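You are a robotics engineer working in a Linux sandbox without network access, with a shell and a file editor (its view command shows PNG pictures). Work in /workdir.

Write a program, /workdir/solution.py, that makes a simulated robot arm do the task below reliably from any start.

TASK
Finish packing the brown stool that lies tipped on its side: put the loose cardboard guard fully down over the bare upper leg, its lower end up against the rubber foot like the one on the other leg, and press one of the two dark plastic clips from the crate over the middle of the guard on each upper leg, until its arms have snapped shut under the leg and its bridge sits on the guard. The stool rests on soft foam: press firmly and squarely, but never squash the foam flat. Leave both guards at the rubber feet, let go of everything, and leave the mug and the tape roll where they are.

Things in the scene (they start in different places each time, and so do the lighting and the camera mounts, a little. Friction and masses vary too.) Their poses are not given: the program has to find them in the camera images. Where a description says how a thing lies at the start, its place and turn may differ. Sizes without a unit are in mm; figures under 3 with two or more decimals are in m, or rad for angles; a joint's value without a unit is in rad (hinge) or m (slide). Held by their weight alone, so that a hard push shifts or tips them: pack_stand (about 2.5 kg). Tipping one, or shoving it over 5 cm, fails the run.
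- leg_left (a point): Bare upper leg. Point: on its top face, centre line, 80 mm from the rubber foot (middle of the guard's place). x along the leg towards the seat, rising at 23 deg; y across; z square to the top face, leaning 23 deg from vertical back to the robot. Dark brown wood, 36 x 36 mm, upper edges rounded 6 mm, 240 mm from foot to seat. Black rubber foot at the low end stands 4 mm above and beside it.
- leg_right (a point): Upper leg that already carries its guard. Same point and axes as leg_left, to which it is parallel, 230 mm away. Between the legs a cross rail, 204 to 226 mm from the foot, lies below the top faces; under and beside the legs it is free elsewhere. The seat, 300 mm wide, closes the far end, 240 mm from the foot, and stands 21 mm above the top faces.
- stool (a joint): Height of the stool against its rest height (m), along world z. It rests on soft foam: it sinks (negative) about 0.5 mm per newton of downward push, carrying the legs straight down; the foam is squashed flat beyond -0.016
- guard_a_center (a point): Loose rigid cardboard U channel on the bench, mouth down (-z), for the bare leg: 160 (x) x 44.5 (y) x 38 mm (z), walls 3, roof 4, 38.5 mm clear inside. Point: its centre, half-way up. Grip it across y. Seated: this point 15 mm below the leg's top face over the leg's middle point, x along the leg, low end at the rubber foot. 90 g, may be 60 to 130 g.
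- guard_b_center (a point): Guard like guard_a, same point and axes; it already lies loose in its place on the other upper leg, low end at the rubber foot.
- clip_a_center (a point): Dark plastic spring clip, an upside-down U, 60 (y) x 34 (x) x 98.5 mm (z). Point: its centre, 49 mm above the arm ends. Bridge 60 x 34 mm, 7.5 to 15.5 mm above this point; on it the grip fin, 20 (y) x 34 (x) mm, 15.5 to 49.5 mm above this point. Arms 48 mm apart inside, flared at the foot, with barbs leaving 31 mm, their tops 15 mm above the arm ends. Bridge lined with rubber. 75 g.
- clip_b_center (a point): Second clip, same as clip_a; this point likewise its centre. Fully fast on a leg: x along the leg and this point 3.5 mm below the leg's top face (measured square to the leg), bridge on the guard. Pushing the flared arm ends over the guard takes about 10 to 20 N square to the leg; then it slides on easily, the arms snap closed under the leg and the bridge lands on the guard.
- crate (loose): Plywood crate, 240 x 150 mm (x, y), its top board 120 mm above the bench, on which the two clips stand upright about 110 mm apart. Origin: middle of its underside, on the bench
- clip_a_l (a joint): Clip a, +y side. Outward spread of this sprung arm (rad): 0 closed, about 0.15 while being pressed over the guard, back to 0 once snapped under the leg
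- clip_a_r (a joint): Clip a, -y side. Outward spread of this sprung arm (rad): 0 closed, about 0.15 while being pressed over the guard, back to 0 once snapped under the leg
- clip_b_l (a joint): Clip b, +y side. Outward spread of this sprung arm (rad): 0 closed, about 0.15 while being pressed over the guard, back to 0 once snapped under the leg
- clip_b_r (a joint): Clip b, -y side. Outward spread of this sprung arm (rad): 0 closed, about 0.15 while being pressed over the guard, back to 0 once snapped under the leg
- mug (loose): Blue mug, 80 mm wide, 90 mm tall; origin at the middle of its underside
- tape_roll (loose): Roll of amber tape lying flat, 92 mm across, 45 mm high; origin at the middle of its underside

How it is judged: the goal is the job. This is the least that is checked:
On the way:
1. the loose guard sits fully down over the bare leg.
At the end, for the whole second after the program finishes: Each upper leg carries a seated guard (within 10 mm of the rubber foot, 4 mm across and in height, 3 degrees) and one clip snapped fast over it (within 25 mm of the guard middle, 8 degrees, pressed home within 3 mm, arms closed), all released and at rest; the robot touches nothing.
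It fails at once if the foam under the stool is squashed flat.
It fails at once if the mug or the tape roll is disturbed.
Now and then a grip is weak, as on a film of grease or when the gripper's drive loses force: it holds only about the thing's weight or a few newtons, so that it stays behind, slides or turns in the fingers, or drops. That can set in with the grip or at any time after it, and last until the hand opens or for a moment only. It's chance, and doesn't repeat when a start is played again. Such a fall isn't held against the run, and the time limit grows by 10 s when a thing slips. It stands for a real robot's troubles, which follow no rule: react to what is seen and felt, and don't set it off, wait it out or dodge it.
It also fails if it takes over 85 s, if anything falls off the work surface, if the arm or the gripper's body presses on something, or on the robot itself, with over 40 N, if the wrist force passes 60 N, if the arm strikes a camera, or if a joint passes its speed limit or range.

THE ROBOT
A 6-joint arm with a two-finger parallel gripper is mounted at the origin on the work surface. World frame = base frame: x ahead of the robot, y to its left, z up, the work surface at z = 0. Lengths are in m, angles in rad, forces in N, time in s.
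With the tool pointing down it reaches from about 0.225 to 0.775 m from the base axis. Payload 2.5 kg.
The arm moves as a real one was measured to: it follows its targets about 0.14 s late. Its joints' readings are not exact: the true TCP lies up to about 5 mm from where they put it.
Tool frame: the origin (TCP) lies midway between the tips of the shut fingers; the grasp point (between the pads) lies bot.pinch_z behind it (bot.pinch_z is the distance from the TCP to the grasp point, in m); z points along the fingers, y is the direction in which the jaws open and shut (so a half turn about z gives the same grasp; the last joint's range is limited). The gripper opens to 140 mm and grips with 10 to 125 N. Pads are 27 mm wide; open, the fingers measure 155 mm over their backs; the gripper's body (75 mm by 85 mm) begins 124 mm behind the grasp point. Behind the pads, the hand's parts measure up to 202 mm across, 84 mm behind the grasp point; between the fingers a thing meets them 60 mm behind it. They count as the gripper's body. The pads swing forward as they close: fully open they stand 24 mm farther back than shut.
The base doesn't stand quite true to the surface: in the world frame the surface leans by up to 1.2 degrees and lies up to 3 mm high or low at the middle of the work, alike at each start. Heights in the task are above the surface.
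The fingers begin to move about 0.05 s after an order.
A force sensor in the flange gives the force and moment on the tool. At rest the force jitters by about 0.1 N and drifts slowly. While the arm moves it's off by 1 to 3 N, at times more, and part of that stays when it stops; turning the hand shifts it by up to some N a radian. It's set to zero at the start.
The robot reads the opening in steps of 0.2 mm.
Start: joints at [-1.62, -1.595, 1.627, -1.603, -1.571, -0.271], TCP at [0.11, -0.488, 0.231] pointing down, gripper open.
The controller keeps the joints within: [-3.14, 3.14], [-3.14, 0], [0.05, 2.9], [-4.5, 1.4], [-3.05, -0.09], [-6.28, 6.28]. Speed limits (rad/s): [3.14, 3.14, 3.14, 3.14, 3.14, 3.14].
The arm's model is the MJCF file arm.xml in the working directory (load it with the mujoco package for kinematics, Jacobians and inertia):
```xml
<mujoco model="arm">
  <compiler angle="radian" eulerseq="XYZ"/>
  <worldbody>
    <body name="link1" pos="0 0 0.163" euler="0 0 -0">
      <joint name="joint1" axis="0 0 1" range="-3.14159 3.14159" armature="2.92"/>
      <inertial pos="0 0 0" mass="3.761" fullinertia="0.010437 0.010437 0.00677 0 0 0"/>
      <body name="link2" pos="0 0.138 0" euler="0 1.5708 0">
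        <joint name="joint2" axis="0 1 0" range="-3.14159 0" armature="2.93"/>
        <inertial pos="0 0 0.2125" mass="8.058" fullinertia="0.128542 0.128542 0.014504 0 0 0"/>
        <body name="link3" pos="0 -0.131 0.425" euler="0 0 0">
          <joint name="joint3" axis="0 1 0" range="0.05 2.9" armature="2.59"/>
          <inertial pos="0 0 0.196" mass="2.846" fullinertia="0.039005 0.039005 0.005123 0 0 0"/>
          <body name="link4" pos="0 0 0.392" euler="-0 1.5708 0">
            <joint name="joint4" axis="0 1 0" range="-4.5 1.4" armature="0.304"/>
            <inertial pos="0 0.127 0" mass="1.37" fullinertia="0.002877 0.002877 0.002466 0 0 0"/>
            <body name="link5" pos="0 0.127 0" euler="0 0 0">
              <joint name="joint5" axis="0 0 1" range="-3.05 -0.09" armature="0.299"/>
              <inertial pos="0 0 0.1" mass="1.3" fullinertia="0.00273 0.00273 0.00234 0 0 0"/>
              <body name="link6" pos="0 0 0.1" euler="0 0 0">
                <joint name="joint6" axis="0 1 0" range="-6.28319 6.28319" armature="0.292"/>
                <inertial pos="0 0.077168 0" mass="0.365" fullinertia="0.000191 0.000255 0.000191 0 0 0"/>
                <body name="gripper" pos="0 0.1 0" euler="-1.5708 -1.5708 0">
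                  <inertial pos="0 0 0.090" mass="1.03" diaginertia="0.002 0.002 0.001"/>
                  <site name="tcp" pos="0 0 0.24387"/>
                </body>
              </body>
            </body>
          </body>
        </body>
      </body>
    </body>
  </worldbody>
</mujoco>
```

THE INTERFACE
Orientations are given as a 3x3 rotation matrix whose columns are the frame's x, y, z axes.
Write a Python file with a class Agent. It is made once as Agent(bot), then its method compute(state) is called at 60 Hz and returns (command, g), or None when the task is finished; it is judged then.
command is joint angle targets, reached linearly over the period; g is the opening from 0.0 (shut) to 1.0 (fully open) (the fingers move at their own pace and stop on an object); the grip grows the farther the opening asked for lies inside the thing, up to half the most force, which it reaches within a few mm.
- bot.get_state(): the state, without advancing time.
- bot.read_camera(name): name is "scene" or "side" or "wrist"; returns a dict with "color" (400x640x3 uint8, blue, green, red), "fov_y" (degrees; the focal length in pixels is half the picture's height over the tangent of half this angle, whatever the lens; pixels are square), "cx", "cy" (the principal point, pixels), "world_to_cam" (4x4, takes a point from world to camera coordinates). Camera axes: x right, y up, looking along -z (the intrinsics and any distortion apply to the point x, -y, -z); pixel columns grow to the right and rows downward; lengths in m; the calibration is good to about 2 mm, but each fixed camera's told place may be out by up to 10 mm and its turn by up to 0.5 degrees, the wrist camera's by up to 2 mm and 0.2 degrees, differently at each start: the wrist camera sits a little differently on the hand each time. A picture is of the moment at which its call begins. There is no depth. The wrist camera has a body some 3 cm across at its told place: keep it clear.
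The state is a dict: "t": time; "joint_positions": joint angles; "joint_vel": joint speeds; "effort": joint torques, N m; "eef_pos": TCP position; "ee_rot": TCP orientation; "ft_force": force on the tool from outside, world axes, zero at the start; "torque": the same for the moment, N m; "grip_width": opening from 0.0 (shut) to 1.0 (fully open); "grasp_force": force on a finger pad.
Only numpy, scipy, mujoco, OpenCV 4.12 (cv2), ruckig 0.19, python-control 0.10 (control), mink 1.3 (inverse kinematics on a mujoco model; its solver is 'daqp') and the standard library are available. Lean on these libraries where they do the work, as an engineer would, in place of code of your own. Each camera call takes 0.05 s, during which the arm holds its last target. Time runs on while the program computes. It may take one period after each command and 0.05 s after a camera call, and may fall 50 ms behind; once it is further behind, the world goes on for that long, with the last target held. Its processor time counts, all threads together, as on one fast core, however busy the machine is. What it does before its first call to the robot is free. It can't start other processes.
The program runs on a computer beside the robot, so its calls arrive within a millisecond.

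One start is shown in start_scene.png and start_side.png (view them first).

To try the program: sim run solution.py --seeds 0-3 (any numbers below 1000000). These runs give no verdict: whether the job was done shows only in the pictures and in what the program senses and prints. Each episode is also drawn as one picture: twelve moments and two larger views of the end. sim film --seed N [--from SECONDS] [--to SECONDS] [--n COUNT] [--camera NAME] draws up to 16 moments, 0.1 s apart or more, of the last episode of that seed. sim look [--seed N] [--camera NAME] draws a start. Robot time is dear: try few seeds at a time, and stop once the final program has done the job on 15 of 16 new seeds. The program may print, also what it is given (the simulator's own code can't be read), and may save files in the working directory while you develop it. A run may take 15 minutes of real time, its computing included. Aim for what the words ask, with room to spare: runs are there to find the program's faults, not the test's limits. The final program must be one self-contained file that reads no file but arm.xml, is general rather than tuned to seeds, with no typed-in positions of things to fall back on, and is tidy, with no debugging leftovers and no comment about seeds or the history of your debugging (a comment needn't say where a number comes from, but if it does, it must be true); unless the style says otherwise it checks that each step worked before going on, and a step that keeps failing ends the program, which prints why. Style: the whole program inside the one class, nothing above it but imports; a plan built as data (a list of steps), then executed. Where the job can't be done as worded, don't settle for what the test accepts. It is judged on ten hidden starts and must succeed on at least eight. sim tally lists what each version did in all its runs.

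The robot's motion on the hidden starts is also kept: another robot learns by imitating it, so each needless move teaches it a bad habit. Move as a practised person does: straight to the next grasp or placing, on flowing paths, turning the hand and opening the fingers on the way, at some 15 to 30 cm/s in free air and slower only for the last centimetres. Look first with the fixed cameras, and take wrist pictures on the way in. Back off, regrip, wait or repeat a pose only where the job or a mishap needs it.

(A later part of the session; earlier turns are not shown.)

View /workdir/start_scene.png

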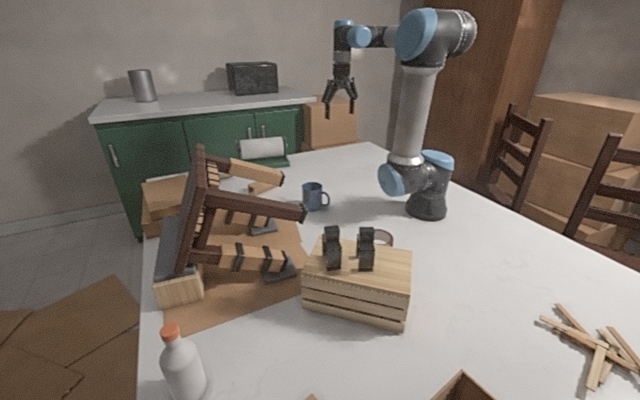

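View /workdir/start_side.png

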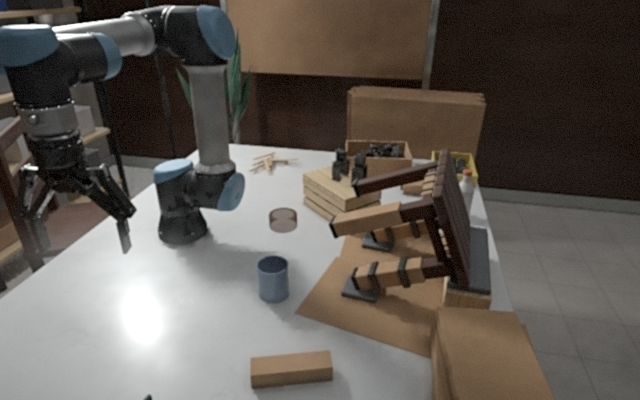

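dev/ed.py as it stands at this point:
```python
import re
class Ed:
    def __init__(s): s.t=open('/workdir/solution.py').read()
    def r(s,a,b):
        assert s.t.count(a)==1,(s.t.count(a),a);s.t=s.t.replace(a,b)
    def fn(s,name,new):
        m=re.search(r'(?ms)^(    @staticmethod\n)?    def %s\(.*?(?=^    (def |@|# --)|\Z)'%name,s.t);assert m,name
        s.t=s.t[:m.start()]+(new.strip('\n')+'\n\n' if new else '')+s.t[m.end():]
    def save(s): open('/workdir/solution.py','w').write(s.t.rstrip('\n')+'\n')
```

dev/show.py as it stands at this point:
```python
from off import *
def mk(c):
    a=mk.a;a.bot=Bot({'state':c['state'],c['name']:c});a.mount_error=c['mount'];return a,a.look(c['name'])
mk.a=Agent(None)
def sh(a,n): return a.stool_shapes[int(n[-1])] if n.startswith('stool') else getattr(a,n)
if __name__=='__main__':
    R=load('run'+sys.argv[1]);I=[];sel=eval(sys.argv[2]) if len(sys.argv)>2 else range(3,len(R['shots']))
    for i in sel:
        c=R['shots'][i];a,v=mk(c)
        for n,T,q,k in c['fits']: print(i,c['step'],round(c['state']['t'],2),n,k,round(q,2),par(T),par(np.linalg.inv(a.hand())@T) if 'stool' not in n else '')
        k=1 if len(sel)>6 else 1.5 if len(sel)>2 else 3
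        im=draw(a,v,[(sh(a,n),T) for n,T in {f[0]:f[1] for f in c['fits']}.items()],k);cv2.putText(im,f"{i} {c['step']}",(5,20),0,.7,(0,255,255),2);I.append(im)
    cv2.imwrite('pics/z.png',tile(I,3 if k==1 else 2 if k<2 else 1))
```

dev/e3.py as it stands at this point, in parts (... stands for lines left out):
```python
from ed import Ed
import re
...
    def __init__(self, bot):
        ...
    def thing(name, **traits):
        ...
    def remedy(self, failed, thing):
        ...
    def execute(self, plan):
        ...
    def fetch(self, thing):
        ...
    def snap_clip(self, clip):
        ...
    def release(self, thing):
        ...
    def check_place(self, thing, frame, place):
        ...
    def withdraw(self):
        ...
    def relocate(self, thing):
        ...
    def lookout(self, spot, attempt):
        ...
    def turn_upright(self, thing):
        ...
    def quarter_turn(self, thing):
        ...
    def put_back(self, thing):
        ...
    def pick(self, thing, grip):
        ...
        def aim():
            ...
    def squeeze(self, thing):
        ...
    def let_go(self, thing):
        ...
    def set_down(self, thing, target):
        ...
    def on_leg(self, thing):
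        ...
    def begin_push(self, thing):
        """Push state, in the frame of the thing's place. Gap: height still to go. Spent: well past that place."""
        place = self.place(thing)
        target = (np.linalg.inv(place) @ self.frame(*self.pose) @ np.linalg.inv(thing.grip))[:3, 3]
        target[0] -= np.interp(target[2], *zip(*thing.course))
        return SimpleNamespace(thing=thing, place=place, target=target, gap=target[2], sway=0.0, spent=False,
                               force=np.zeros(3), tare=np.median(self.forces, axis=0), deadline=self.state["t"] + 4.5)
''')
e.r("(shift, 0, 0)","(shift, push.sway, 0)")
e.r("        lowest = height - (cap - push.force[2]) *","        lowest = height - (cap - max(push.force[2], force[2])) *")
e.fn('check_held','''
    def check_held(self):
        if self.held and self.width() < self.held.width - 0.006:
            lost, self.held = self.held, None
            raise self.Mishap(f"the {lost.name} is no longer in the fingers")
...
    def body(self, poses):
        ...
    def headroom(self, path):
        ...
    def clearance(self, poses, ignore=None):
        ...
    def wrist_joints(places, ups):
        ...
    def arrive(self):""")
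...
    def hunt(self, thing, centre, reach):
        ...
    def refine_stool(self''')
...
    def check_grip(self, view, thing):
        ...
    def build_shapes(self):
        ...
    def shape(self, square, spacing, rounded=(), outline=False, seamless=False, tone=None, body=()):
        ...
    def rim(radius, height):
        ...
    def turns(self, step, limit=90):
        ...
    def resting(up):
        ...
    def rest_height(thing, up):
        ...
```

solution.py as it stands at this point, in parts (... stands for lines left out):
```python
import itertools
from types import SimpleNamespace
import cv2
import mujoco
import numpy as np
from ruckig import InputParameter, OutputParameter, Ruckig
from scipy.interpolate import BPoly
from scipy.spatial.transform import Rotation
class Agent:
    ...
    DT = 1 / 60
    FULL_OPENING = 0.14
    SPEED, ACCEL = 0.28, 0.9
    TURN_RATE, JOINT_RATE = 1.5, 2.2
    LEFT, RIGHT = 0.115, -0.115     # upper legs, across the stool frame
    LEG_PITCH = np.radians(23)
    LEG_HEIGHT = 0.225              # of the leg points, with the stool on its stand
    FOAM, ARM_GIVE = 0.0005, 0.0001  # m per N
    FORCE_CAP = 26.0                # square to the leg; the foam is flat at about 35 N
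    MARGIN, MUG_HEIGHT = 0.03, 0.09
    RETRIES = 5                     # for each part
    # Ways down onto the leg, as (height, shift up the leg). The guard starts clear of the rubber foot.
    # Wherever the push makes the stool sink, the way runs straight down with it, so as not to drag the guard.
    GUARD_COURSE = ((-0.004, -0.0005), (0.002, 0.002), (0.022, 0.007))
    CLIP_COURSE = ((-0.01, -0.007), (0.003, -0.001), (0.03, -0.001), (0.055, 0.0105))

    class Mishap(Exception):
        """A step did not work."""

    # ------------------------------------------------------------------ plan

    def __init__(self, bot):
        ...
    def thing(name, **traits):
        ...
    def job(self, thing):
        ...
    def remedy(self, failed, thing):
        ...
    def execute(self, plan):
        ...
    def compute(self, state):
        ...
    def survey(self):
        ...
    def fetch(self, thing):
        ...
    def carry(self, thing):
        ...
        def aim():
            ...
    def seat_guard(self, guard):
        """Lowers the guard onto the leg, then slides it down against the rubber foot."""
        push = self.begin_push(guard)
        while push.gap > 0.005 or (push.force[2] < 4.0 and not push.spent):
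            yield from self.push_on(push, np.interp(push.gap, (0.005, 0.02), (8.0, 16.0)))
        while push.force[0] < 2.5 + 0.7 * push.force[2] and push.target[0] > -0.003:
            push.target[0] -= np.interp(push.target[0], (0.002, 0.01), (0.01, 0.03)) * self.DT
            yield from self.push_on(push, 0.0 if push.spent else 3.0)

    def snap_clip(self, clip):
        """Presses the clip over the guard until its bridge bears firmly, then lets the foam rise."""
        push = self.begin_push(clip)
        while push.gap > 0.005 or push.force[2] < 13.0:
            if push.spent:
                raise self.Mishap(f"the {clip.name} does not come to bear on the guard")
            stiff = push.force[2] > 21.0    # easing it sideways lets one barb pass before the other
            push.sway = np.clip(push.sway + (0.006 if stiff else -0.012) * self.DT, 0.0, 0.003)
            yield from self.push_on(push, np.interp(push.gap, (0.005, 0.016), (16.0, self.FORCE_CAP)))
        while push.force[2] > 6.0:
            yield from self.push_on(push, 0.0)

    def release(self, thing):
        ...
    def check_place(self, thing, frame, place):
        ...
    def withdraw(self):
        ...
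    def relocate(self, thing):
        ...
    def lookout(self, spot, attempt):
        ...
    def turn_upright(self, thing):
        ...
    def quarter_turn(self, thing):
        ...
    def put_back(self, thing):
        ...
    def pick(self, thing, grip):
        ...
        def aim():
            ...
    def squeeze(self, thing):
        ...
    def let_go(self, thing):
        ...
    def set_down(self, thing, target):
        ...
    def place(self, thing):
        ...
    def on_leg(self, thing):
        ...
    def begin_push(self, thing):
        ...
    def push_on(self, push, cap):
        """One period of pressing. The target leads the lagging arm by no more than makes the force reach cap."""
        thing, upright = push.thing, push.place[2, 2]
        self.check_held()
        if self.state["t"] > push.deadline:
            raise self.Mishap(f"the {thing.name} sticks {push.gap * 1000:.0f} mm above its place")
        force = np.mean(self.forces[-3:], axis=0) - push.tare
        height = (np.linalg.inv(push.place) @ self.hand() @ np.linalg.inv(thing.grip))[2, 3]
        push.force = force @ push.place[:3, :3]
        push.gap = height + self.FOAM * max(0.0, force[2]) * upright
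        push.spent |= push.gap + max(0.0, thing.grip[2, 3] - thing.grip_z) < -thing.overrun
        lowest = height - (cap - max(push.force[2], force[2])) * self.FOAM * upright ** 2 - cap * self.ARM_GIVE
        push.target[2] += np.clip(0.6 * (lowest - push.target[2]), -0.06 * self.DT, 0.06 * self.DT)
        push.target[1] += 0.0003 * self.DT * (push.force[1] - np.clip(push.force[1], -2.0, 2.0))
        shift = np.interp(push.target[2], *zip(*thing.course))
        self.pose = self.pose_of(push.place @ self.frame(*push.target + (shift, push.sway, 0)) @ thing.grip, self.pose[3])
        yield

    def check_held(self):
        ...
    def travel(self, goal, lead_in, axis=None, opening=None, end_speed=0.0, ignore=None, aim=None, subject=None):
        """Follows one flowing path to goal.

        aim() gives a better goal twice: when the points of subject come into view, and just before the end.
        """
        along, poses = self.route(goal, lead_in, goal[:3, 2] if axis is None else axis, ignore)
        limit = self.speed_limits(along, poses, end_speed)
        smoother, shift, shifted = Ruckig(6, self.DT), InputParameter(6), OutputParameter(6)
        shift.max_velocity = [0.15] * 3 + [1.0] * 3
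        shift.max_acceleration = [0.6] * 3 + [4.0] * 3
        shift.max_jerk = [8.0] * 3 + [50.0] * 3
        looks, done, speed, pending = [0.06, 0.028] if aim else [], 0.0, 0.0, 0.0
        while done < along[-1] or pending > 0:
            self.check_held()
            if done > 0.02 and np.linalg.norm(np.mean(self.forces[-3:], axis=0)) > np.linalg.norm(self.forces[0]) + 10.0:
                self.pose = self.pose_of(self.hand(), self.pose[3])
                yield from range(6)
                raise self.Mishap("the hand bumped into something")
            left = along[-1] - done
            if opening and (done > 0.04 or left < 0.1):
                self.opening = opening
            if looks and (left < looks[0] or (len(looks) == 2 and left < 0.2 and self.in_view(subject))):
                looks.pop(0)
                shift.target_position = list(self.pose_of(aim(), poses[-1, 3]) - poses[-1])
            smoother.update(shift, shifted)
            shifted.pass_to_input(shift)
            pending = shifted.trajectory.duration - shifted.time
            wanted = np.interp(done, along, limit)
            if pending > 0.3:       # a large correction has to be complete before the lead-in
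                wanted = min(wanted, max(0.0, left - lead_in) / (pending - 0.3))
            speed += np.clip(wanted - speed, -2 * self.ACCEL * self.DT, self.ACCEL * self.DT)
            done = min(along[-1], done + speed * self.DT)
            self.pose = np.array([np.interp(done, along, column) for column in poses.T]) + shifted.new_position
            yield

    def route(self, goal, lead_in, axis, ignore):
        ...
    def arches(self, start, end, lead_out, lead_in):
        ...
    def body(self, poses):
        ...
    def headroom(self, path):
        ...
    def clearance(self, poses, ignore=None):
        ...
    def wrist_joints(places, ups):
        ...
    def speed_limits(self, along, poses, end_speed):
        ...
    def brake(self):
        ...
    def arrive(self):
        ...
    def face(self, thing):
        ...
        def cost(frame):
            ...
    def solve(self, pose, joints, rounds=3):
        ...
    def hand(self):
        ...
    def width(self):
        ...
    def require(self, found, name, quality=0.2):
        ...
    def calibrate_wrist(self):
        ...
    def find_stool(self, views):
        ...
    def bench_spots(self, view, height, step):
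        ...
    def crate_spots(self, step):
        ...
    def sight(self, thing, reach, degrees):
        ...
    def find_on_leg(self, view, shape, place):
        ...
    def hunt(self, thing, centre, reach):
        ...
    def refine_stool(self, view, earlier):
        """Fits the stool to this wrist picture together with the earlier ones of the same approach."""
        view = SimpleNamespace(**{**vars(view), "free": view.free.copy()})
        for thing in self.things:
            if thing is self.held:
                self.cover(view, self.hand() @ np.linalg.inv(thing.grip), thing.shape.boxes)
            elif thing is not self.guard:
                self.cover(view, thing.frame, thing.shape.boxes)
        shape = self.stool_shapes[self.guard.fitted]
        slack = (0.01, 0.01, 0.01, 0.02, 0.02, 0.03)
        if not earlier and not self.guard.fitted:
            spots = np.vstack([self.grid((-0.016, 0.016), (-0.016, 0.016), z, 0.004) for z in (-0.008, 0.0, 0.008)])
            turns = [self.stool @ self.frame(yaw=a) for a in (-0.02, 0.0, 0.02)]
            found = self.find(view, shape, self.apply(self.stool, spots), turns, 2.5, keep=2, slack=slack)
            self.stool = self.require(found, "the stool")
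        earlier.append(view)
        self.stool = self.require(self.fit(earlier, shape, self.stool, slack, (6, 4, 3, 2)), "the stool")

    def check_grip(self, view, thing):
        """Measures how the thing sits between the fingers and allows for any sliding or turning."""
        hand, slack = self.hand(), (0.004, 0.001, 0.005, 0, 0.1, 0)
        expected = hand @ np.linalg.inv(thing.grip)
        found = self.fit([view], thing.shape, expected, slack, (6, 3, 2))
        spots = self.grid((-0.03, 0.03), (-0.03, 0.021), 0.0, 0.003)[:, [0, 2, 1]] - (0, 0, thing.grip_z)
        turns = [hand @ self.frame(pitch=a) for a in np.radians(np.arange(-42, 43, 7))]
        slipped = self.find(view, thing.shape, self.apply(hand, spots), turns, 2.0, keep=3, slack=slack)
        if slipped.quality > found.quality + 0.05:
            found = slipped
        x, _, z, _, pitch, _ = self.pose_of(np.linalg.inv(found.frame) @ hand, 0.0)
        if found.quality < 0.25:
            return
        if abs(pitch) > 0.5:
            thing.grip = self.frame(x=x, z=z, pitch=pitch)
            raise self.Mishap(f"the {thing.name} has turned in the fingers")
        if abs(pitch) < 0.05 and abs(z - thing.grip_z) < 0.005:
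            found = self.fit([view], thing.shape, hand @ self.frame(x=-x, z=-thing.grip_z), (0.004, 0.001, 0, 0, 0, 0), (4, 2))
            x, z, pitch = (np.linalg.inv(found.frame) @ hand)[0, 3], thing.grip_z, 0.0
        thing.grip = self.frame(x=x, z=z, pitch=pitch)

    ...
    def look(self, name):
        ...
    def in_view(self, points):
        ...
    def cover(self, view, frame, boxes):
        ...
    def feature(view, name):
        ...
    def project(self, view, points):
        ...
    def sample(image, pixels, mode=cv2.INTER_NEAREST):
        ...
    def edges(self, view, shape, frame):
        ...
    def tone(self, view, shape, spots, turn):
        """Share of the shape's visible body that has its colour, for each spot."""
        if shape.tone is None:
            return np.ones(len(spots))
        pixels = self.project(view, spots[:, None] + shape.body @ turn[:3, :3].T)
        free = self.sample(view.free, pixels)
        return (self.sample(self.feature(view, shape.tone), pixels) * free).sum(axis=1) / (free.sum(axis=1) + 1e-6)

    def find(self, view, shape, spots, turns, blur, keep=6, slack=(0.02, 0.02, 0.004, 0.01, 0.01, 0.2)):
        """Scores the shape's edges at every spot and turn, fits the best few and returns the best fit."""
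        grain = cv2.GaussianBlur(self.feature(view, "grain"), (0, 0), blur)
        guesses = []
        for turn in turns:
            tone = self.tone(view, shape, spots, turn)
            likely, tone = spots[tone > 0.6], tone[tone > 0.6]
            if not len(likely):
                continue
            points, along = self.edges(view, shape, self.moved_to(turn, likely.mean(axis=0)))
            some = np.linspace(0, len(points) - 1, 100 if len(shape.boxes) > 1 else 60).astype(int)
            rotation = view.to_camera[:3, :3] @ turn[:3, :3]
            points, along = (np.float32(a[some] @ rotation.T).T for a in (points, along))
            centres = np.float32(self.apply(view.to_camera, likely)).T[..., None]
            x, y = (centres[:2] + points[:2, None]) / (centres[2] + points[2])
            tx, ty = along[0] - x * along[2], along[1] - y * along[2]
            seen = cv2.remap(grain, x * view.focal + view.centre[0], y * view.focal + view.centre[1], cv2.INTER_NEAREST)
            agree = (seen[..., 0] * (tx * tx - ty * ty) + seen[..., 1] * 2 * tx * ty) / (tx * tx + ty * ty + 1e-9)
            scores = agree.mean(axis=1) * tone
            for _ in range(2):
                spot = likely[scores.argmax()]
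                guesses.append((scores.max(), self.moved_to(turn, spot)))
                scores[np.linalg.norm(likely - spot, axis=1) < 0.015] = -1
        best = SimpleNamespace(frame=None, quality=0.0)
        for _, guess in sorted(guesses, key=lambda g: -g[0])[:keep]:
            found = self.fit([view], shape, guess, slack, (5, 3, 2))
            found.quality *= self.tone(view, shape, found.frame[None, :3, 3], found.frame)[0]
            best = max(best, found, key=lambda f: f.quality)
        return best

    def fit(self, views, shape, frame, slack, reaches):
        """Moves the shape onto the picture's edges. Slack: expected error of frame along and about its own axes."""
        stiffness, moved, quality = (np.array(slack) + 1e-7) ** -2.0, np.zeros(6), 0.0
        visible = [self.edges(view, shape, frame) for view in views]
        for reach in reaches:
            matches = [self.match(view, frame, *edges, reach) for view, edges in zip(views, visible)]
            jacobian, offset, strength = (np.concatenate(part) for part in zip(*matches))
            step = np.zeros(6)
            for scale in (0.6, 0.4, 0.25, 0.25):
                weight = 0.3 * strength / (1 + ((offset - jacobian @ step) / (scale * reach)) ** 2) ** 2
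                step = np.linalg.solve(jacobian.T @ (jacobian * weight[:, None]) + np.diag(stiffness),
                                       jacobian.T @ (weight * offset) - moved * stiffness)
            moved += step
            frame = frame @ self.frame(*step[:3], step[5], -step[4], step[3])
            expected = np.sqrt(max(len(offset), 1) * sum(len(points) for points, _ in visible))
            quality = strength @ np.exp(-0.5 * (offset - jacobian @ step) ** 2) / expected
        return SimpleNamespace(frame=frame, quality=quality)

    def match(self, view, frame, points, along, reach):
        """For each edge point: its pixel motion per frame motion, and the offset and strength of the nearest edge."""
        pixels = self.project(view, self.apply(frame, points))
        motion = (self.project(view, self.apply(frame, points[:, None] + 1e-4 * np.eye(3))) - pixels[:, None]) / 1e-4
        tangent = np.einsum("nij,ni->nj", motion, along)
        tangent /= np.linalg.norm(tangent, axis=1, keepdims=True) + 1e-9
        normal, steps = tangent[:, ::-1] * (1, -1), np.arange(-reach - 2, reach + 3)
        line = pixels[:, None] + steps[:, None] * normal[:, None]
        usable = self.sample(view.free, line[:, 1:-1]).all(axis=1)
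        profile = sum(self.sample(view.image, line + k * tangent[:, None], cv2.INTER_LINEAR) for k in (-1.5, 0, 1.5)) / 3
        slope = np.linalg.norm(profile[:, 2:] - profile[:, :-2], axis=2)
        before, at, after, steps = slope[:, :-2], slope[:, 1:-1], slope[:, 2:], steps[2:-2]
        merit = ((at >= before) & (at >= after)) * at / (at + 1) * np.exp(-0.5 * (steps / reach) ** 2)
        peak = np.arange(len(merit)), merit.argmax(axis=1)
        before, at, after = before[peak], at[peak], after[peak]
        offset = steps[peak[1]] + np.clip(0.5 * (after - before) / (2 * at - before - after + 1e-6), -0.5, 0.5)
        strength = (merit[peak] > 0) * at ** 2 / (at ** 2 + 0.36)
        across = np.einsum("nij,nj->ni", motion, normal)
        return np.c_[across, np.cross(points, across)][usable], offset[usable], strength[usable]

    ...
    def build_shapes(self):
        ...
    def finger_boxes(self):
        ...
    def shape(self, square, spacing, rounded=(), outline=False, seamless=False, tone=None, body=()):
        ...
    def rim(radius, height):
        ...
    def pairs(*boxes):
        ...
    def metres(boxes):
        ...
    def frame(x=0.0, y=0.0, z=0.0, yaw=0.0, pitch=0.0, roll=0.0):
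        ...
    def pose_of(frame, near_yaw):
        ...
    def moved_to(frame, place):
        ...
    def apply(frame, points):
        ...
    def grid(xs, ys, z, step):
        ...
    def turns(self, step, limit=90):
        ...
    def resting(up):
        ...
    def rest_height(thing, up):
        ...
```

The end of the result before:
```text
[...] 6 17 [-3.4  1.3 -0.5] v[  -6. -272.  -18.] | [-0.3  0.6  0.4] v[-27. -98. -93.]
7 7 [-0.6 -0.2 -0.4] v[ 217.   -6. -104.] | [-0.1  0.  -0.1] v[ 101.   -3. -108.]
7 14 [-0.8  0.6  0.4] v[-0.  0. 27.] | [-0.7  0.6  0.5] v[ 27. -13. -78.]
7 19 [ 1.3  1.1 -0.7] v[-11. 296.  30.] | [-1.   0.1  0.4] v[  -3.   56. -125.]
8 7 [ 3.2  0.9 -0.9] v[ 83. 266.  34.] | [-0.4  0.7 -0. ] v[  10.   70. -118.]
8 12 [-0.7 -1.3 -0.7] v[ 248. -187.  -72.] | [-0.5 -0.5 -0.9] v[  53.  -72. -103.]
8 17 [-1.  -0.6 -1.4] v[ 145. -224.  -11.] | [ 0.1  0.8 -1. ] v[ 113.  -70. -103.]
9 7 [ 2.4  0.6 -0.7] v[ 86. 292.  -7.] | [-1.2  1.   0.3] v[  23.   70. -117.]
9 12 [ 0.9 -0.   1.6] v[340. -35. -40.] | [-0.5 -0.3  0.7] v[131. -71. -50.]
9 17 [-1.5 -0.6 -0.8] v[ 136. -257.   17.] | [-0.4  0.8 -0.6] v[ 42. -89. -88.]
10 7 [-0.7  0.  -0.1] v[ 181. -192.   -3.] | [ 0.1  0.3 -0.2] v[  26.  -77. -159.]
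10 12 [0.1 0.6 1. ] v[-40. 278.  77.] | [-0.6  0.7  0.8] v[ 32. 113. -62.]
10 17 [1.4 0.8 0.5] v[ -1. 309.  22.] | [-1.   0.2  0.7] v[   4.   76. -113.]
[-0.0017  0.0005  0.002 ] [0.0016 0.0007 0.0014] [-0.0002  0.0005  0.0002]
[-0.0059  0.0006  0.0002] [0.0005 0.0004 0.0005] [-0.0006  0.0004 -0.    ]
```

```bash
cd /workdir/dev; python - <<'E'
from ed import Ed
e=Ed()
e.r('''        self.stool = self.require(self.fit(earlier, shape, self.stool, slack, (6, 4, 3, 2)), "the stool")
''','''        turned = self.require(self.fit(earlier, shape, self.stool, slack, (6, 4, 3)), "the stool")
        self.stool = self.fit([view], shape, turned, (0.003, 0.003, 0.003, 0.001, 0.001, 0.003), (4, 3, 2)).frame
''')
e.r('"""Fits the stool to this wrist picture together with the earlier ones of the same approach."""','"""Fits the stool\'s turn to all wrist pictures of this approach, and its place to the latest."""')
e.r("""            stiff = push.force[2] > 21.0    # easing it sideways lets one barb pass before the other
            push.sway = np.clip(push.sway + (0.006 if stiff else -0.012) * self.DT, 0.0, 0.003)
""","""            if push.gap > 0.02 and push.force[2] > 15.0 and push.force[0] < 9.0 and push.target[0] > -0.008:
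                push.target[0] -= 0.012 * self.DT       # drawing a stiff clip towards the foot keeps its barbs sliding
""")
e.r("(shift, push.sway, 0)","(shift, 0, 0)");e.r(" sway=0.0,","")
e.r("while push.gap > 0.005 or push.force[2] < 13.0:","while push.gap > 0.009 or push.force[2] < 13.0:")
e.r("(0.005, 0.016), (16.0","(0.009, 0.018), (16.0")
e.r("((-0.01, -0.007), (0.003, -0.001), (0.03, -0.001), (0.055, 0.0105))","((-0.015, -0.008), (0.006, 0.002), (0.03, 0.002), (0.058, 0.015))")
e.r("while push.gap > 0.005 or (push.force[2] < 4.0","while push.gap > 0.007 or (push.force[2] < 4.0")
e.r("if done > 0.02 and np.linalg.norm(np.mean(self.forces[-3:], axis=0)) > np.linalg.norm(self.forces[0]) + 10.0:","if self.state[\"t\"] > began + 0.6 and np.linalg.norm(np.mean(self.forces[-3:], axis=0) - self.forces[0]) > 13:")
e.r("        while done < along[-1] or","        began = self.state[\"t\"]\n        while done < along[-1] or")
e.fn('fit','''
    def fit(self, views, shape, frame, slack, reaches):
        """Moves the shape onto the picture's edges. Slack: expected error of frame along and about its own axes.

        Quality is the share of the shape's edges that is found; evidence grows with their length in the picture.
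        """
        stiffness, moved = (np.array(slack) + 1e-7) ** -2.0, np.zeros(6)
        visible = [self.edges(view, shape, frame) for view in views]
        for reach in reaches:
            matches = [self.match(view, frame, *edges, reach) for view, edges in zip(views, visible)]
            jacobian, offset, strength, length = (np.concatenate(part) for part in zip(*matches))
            step = np.zeros(6)
            for scale in (0.6, 0.4, 0.25, 0.25):
                weight = 0.3 * strength / (1 + ((offset - jacobian @ step) / (scale * reach)) ** 2) ** 2
                step = np.linalg.solve(jacobian.T @ (jacobian * weight[:, None]) + np.diag(stiffness),
                                       jacobian.T @ (weight * offset) - moved * stiffness)
            moved += step
            frame = frame @ self.frame(*step[:3], step[5], -step[4], step[3])
        hits = strength * np.exp(-0.5 * (offset - jacobian @ step) ** 2)
        expected = np.sqrt(max(len(hits), 1) * sum(len(points) for points, _ in visible))
        return SimpleNamespace(frame=frame, quality=hits.sum() / expected, evidence=length @ (hits - 0.25))
''')
e.r("        tangent /= np.linalg.norm(tangent, axis=1, keepdims=True) + 1e-9\n","        length = np.linalg.norm(tangent, axis=1) + 1e-9\n        tangent /= length[:, None]\n")
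e.r("offset[usable], strength[usable]","offset[usable], strength[usable], length[usable]")
e.r("its pixel motion per frame motion, and the offset and strength of the nearest edge.","pixel motion per frame motion, the nearest edge's offset and strength, pixels per m.")
e.r("0.01, 0.01, 0.2)):\n        \"\"\"Scores","0.01, 0.01, 0.2), by=\"quality\"):\n        \"\"\"Scores")
e.r("frame=None, quality=0.0)","frame=None, quality=0.0, evidence=0.0)")
e.r("best = max(best, found, key=lambda f: f.quality)","best = max(best, found, key=lambda f: getattr(f, by))")
e.r("turns, 2.0, keep=3, slack=slack)\n        if slipped.quality > found.quality + 0.05:","turns, 2.0, keep=5, slack=slack, by=\"evidence\")\n        if slipped.evidence > 1.25 * found.evidence:")
e.r("""        x, _, z, _, pitch, _ = self.pose_of(np.linalg.inv(found.frame) @ hand, 0.0)
        if found.quality < 0.25:
            return
""","""        if found.quality < 0.25:
            return
        x, _, z, _, pitch, _ = self.pose_of(np.linalg.inv(found.frame) @ hand, 0.0)
""")
e.save()
E
cat > t10.py <<'E'
from show import *
class A(Agent):
    d=0
    def find(s,*a,**k): s.d+=1;r=super().find(*a,**k);s.d-=1;s.E.append(r);return r
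    def fit(s,*a,**k):
        r=super().fit(*a,**k)
        if not s.d: s.E.append(r)
        return r
a=mk.a=A(None)
for sd in eval(sys.argv[1]):
    R=load(f'run{sd}');o=[];last=None
    for i,c in enumerate(R['shots']):
        if c.get('step')!='carry': continue
        v=mk(c)[1];t=[t for t in a.things if t.name==c['held'][0]][0]
        if t is not last: t.grip=a.frame(z=t.grip_z)
        last=t;a.E=[];t0=time.time()
        try: a.check_grip(v,t)
        except a.Mishap: pass
        p=par(np.linalg.inv(a.E[0].frame)@a.hand());g=par(t.grip)
        o.append(f'{i}: z{p[2]:.0f} p{p[4]:.0f} r{a.E[1].evidence/a.E[0].evidence:.2f}'+(f' **{g[[0,2,4]]}' if t.grip[2,3]!=t.grip_z else ''))
    print(sd,' | '.join(o),round(time.time()-t0,3))
E
OMP_NUM_THREADS=1 python t10.py "range(11)"; python show.py 8 "[6,7,11,12]"; cp ../pics/z.png ../pics/z2.png;  python show.py 5 "[12,17,7]"
```

View /workdir/pics/z2.png

View /workdir/pics/z.png

```text
0 5: z-6 p0 r1.01 | 6: z-5 p1 r1.00 | 10: z21 p1 r1.06 | 11: z18 p1 r2.16 **[ 6.3 13.3 14.2] | 15: z21 p0 r1.01 | 16: z21 p1 r1.05 0.047
1 5: z-6 p-0 r1.01 | 6: z-6 p-0 r1.02 | 10: z18 p-2 r0.80 | 11: z17 p-1 r0.94 | 15: z20 p1 r1.40 **[-1.3 16.2 15.3] | 16: z16 p14 r1.00 **[-1.1 16.2 14.5] 0.044
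2 5: z-6 p1 r1.00 | 6: z-7 p0 r1.00 | 10: z20 p-2 r0.95 | 11: z20 p-2 r1.02 | 15: z20 p-2 r1.11 | 16: z19 p-2 r1.01 0.041
3 5: z-5 p1 r1.00 | 6: z-6 p1 r1.00 | 10: z19 p-2 r0.93 | 11: z18 p-2 r0.92 | 15: z18 p-2 r1.06 | 16: z19 p-2 r1.07 0.041
4 5: z-7 p-1 r1.00 | 6: z-7 p-1 r1.00 | 10: z20 p-3 r0.89 **[ 0.7 19.9 -3.1] | 11: z20 p-3 r0.90 **[ 0.5 19.5 -3. ] | 15: z17 p0 r0.99 | 16: z20 p0 r1.01 0.053
5 5: z-5 p2 r1.00 | 6: z-4 p2 r1.00 | 10: z21 p-0 r1.03 | 11: z20 p-0 r1.12 | 15: z20 p0 r1.58 **[-1.4 24.2 13.9] | 16: z23 p15 r1.07 **[-1.5 22.7 14.7] 0.048
6 5: z-6 p-1 r1.19 | 6: z-6 p-1 r1.16 | 10: z19 p-1 r0.95 | 11: z20 p-1 r0.97 | 15: z19 p-1 r1.00 | 16: z21 p-1 r1.04 0.047
7 5: z-5 p1 r1.00 | 6: z-5 p1 r1.00 | 10: z21 p-1 r1.04 | 11: z22 p-1 r1.07 | 12: z20 p-1 r1.26 **[-3.1 26.9 15.1] | 13: z26 p14 r0.94 **[-2.7 25.8 14.5] | 17: z21 p-0 r1.11 | 18: z22 p-0 r1.07 0.051
8 5: z-5 p1 r1.00 | 6: z-6 p-0 r1.00 | 10: z22 p-2 r1.06 | 11: z21 p-1 r1.03 | 15: z22 p-1 r1.03 | 16: z22 p-1 r1.00 0.042
9 5: z-7 p0 r1.00 | 6: z-4 p2 r0.99 | 10: z20 p-0 r1.00 | 11: z20 p0 r1.00 | 15: z19 p-1 r1.00 | 16: z19 p0 r1.00 0.044
10 5: z-6 p-0 r1.07 | 6: z-6 p-0 r1.00 | 10: z20 p0 r1.01 | 11: z21 p-0 r1.27 **[ 2.8 28.3 -1.4] | 15: z21 p-0 r1.33 **[ 3.3 29.1 -1.4] | 16: z28 p-1 r1.00 **[ 2.8 27.9 -1.1] 0.044
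6 carry 6.48 guard_shape fit 0.64 [556.4  88.1 296.    3.8  23.3   1.9] [ 0.   0.1  6.2 -0.   0.4 -0. ]
6 carry 6.48 guard_shape find 0.63 [556.5  88.1 295.6   3.8  23.    1.9] [-0.1  0.1  5.9 -0.   0.1 -0. ]
6 carry 6.48 guard_shape fit 0.63 [556.5  88.1 295.7   3.8  22.9   1.9] [-0.   0.1  6.  -0.   0.   0. ]
6 carry 6.48 stool0 fit 0.43 [587.7 -15.7 223.7   3.7  22.8   1.8] 
7 release 8.72 guard_shape find 0.82 [581.4  98.4 210.7   3.6  22.8   1.9] [-1.2 -0.9  7.4 -0.1  0.   0. ]
11 carry 13.57 clip_shape fit 0.51 [540.4  98.9 316.6   3.9  23.9   1.7] [  0.5  -0.  -21.   -0.    1.1  -0. ]
11 carry 13.57 clip_shape find 0.47 [537.1  98.9 308.1   4.3   9.6   1.6] [ -5.8  -0.1 -27.6  -0.  -13.2   0. ]
11 carry 13.57 clip_shape fit 0.49 [539.9  98.9 318.5   3.9  22.8   1.7] [  0.7   0.1 -19.   -0.   -0.   -0. ]
11 carry 13.57 stool1 fit 0.63 [584.7 -17.8 220.4   4.   23.    1.7] 
12 release 15.82 clip_shape find 0.45 [573.7  97.  220.9   4.   23.2   1.7] [  0.1   0.3 -18.1   0.    0.3   0. ]
12 release 15.82 guard_shape find 0.5 [585.7  99.2 211.5   3.8  22.9   1.8] [  7.7   1.2 -31.5  -0.1  -0.   -0. ]
12 release 14.48 clip_shape find 0.27 [546.6  67.  217.6  -4.6  22.8   1.5] [ -1.7   0.2 -21.9   0.1   0.1   0. ]
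12 release 14.48 guard_shape find 0.68 [556.2  66.4 208.8  -4.9  22.6   1.6] [  3.7   0.1 -33.7  -0.2  -0.1  -0. ]
17 release 21.82 clip_shape find 0.21 [ 530.4 -162.4  211.7   -4.9   22.9    1.8] [ -5.   -0.4 -22.7   0.   -0.2   0. ]
17 release 21.82 guard_shape find 0.71 [ 543.  -164.1  204.7   -4.7   22.8    1.7] [  4.   -1.4 -34.1   0.2  -0.3   0. ]
7 release 8.28 guard_shape find 0.84 [555.4  66.1 208.2  -4.7  22.    1.7] [-0.8 -0.1  4.3  0.2 -0.4  0. ]
```

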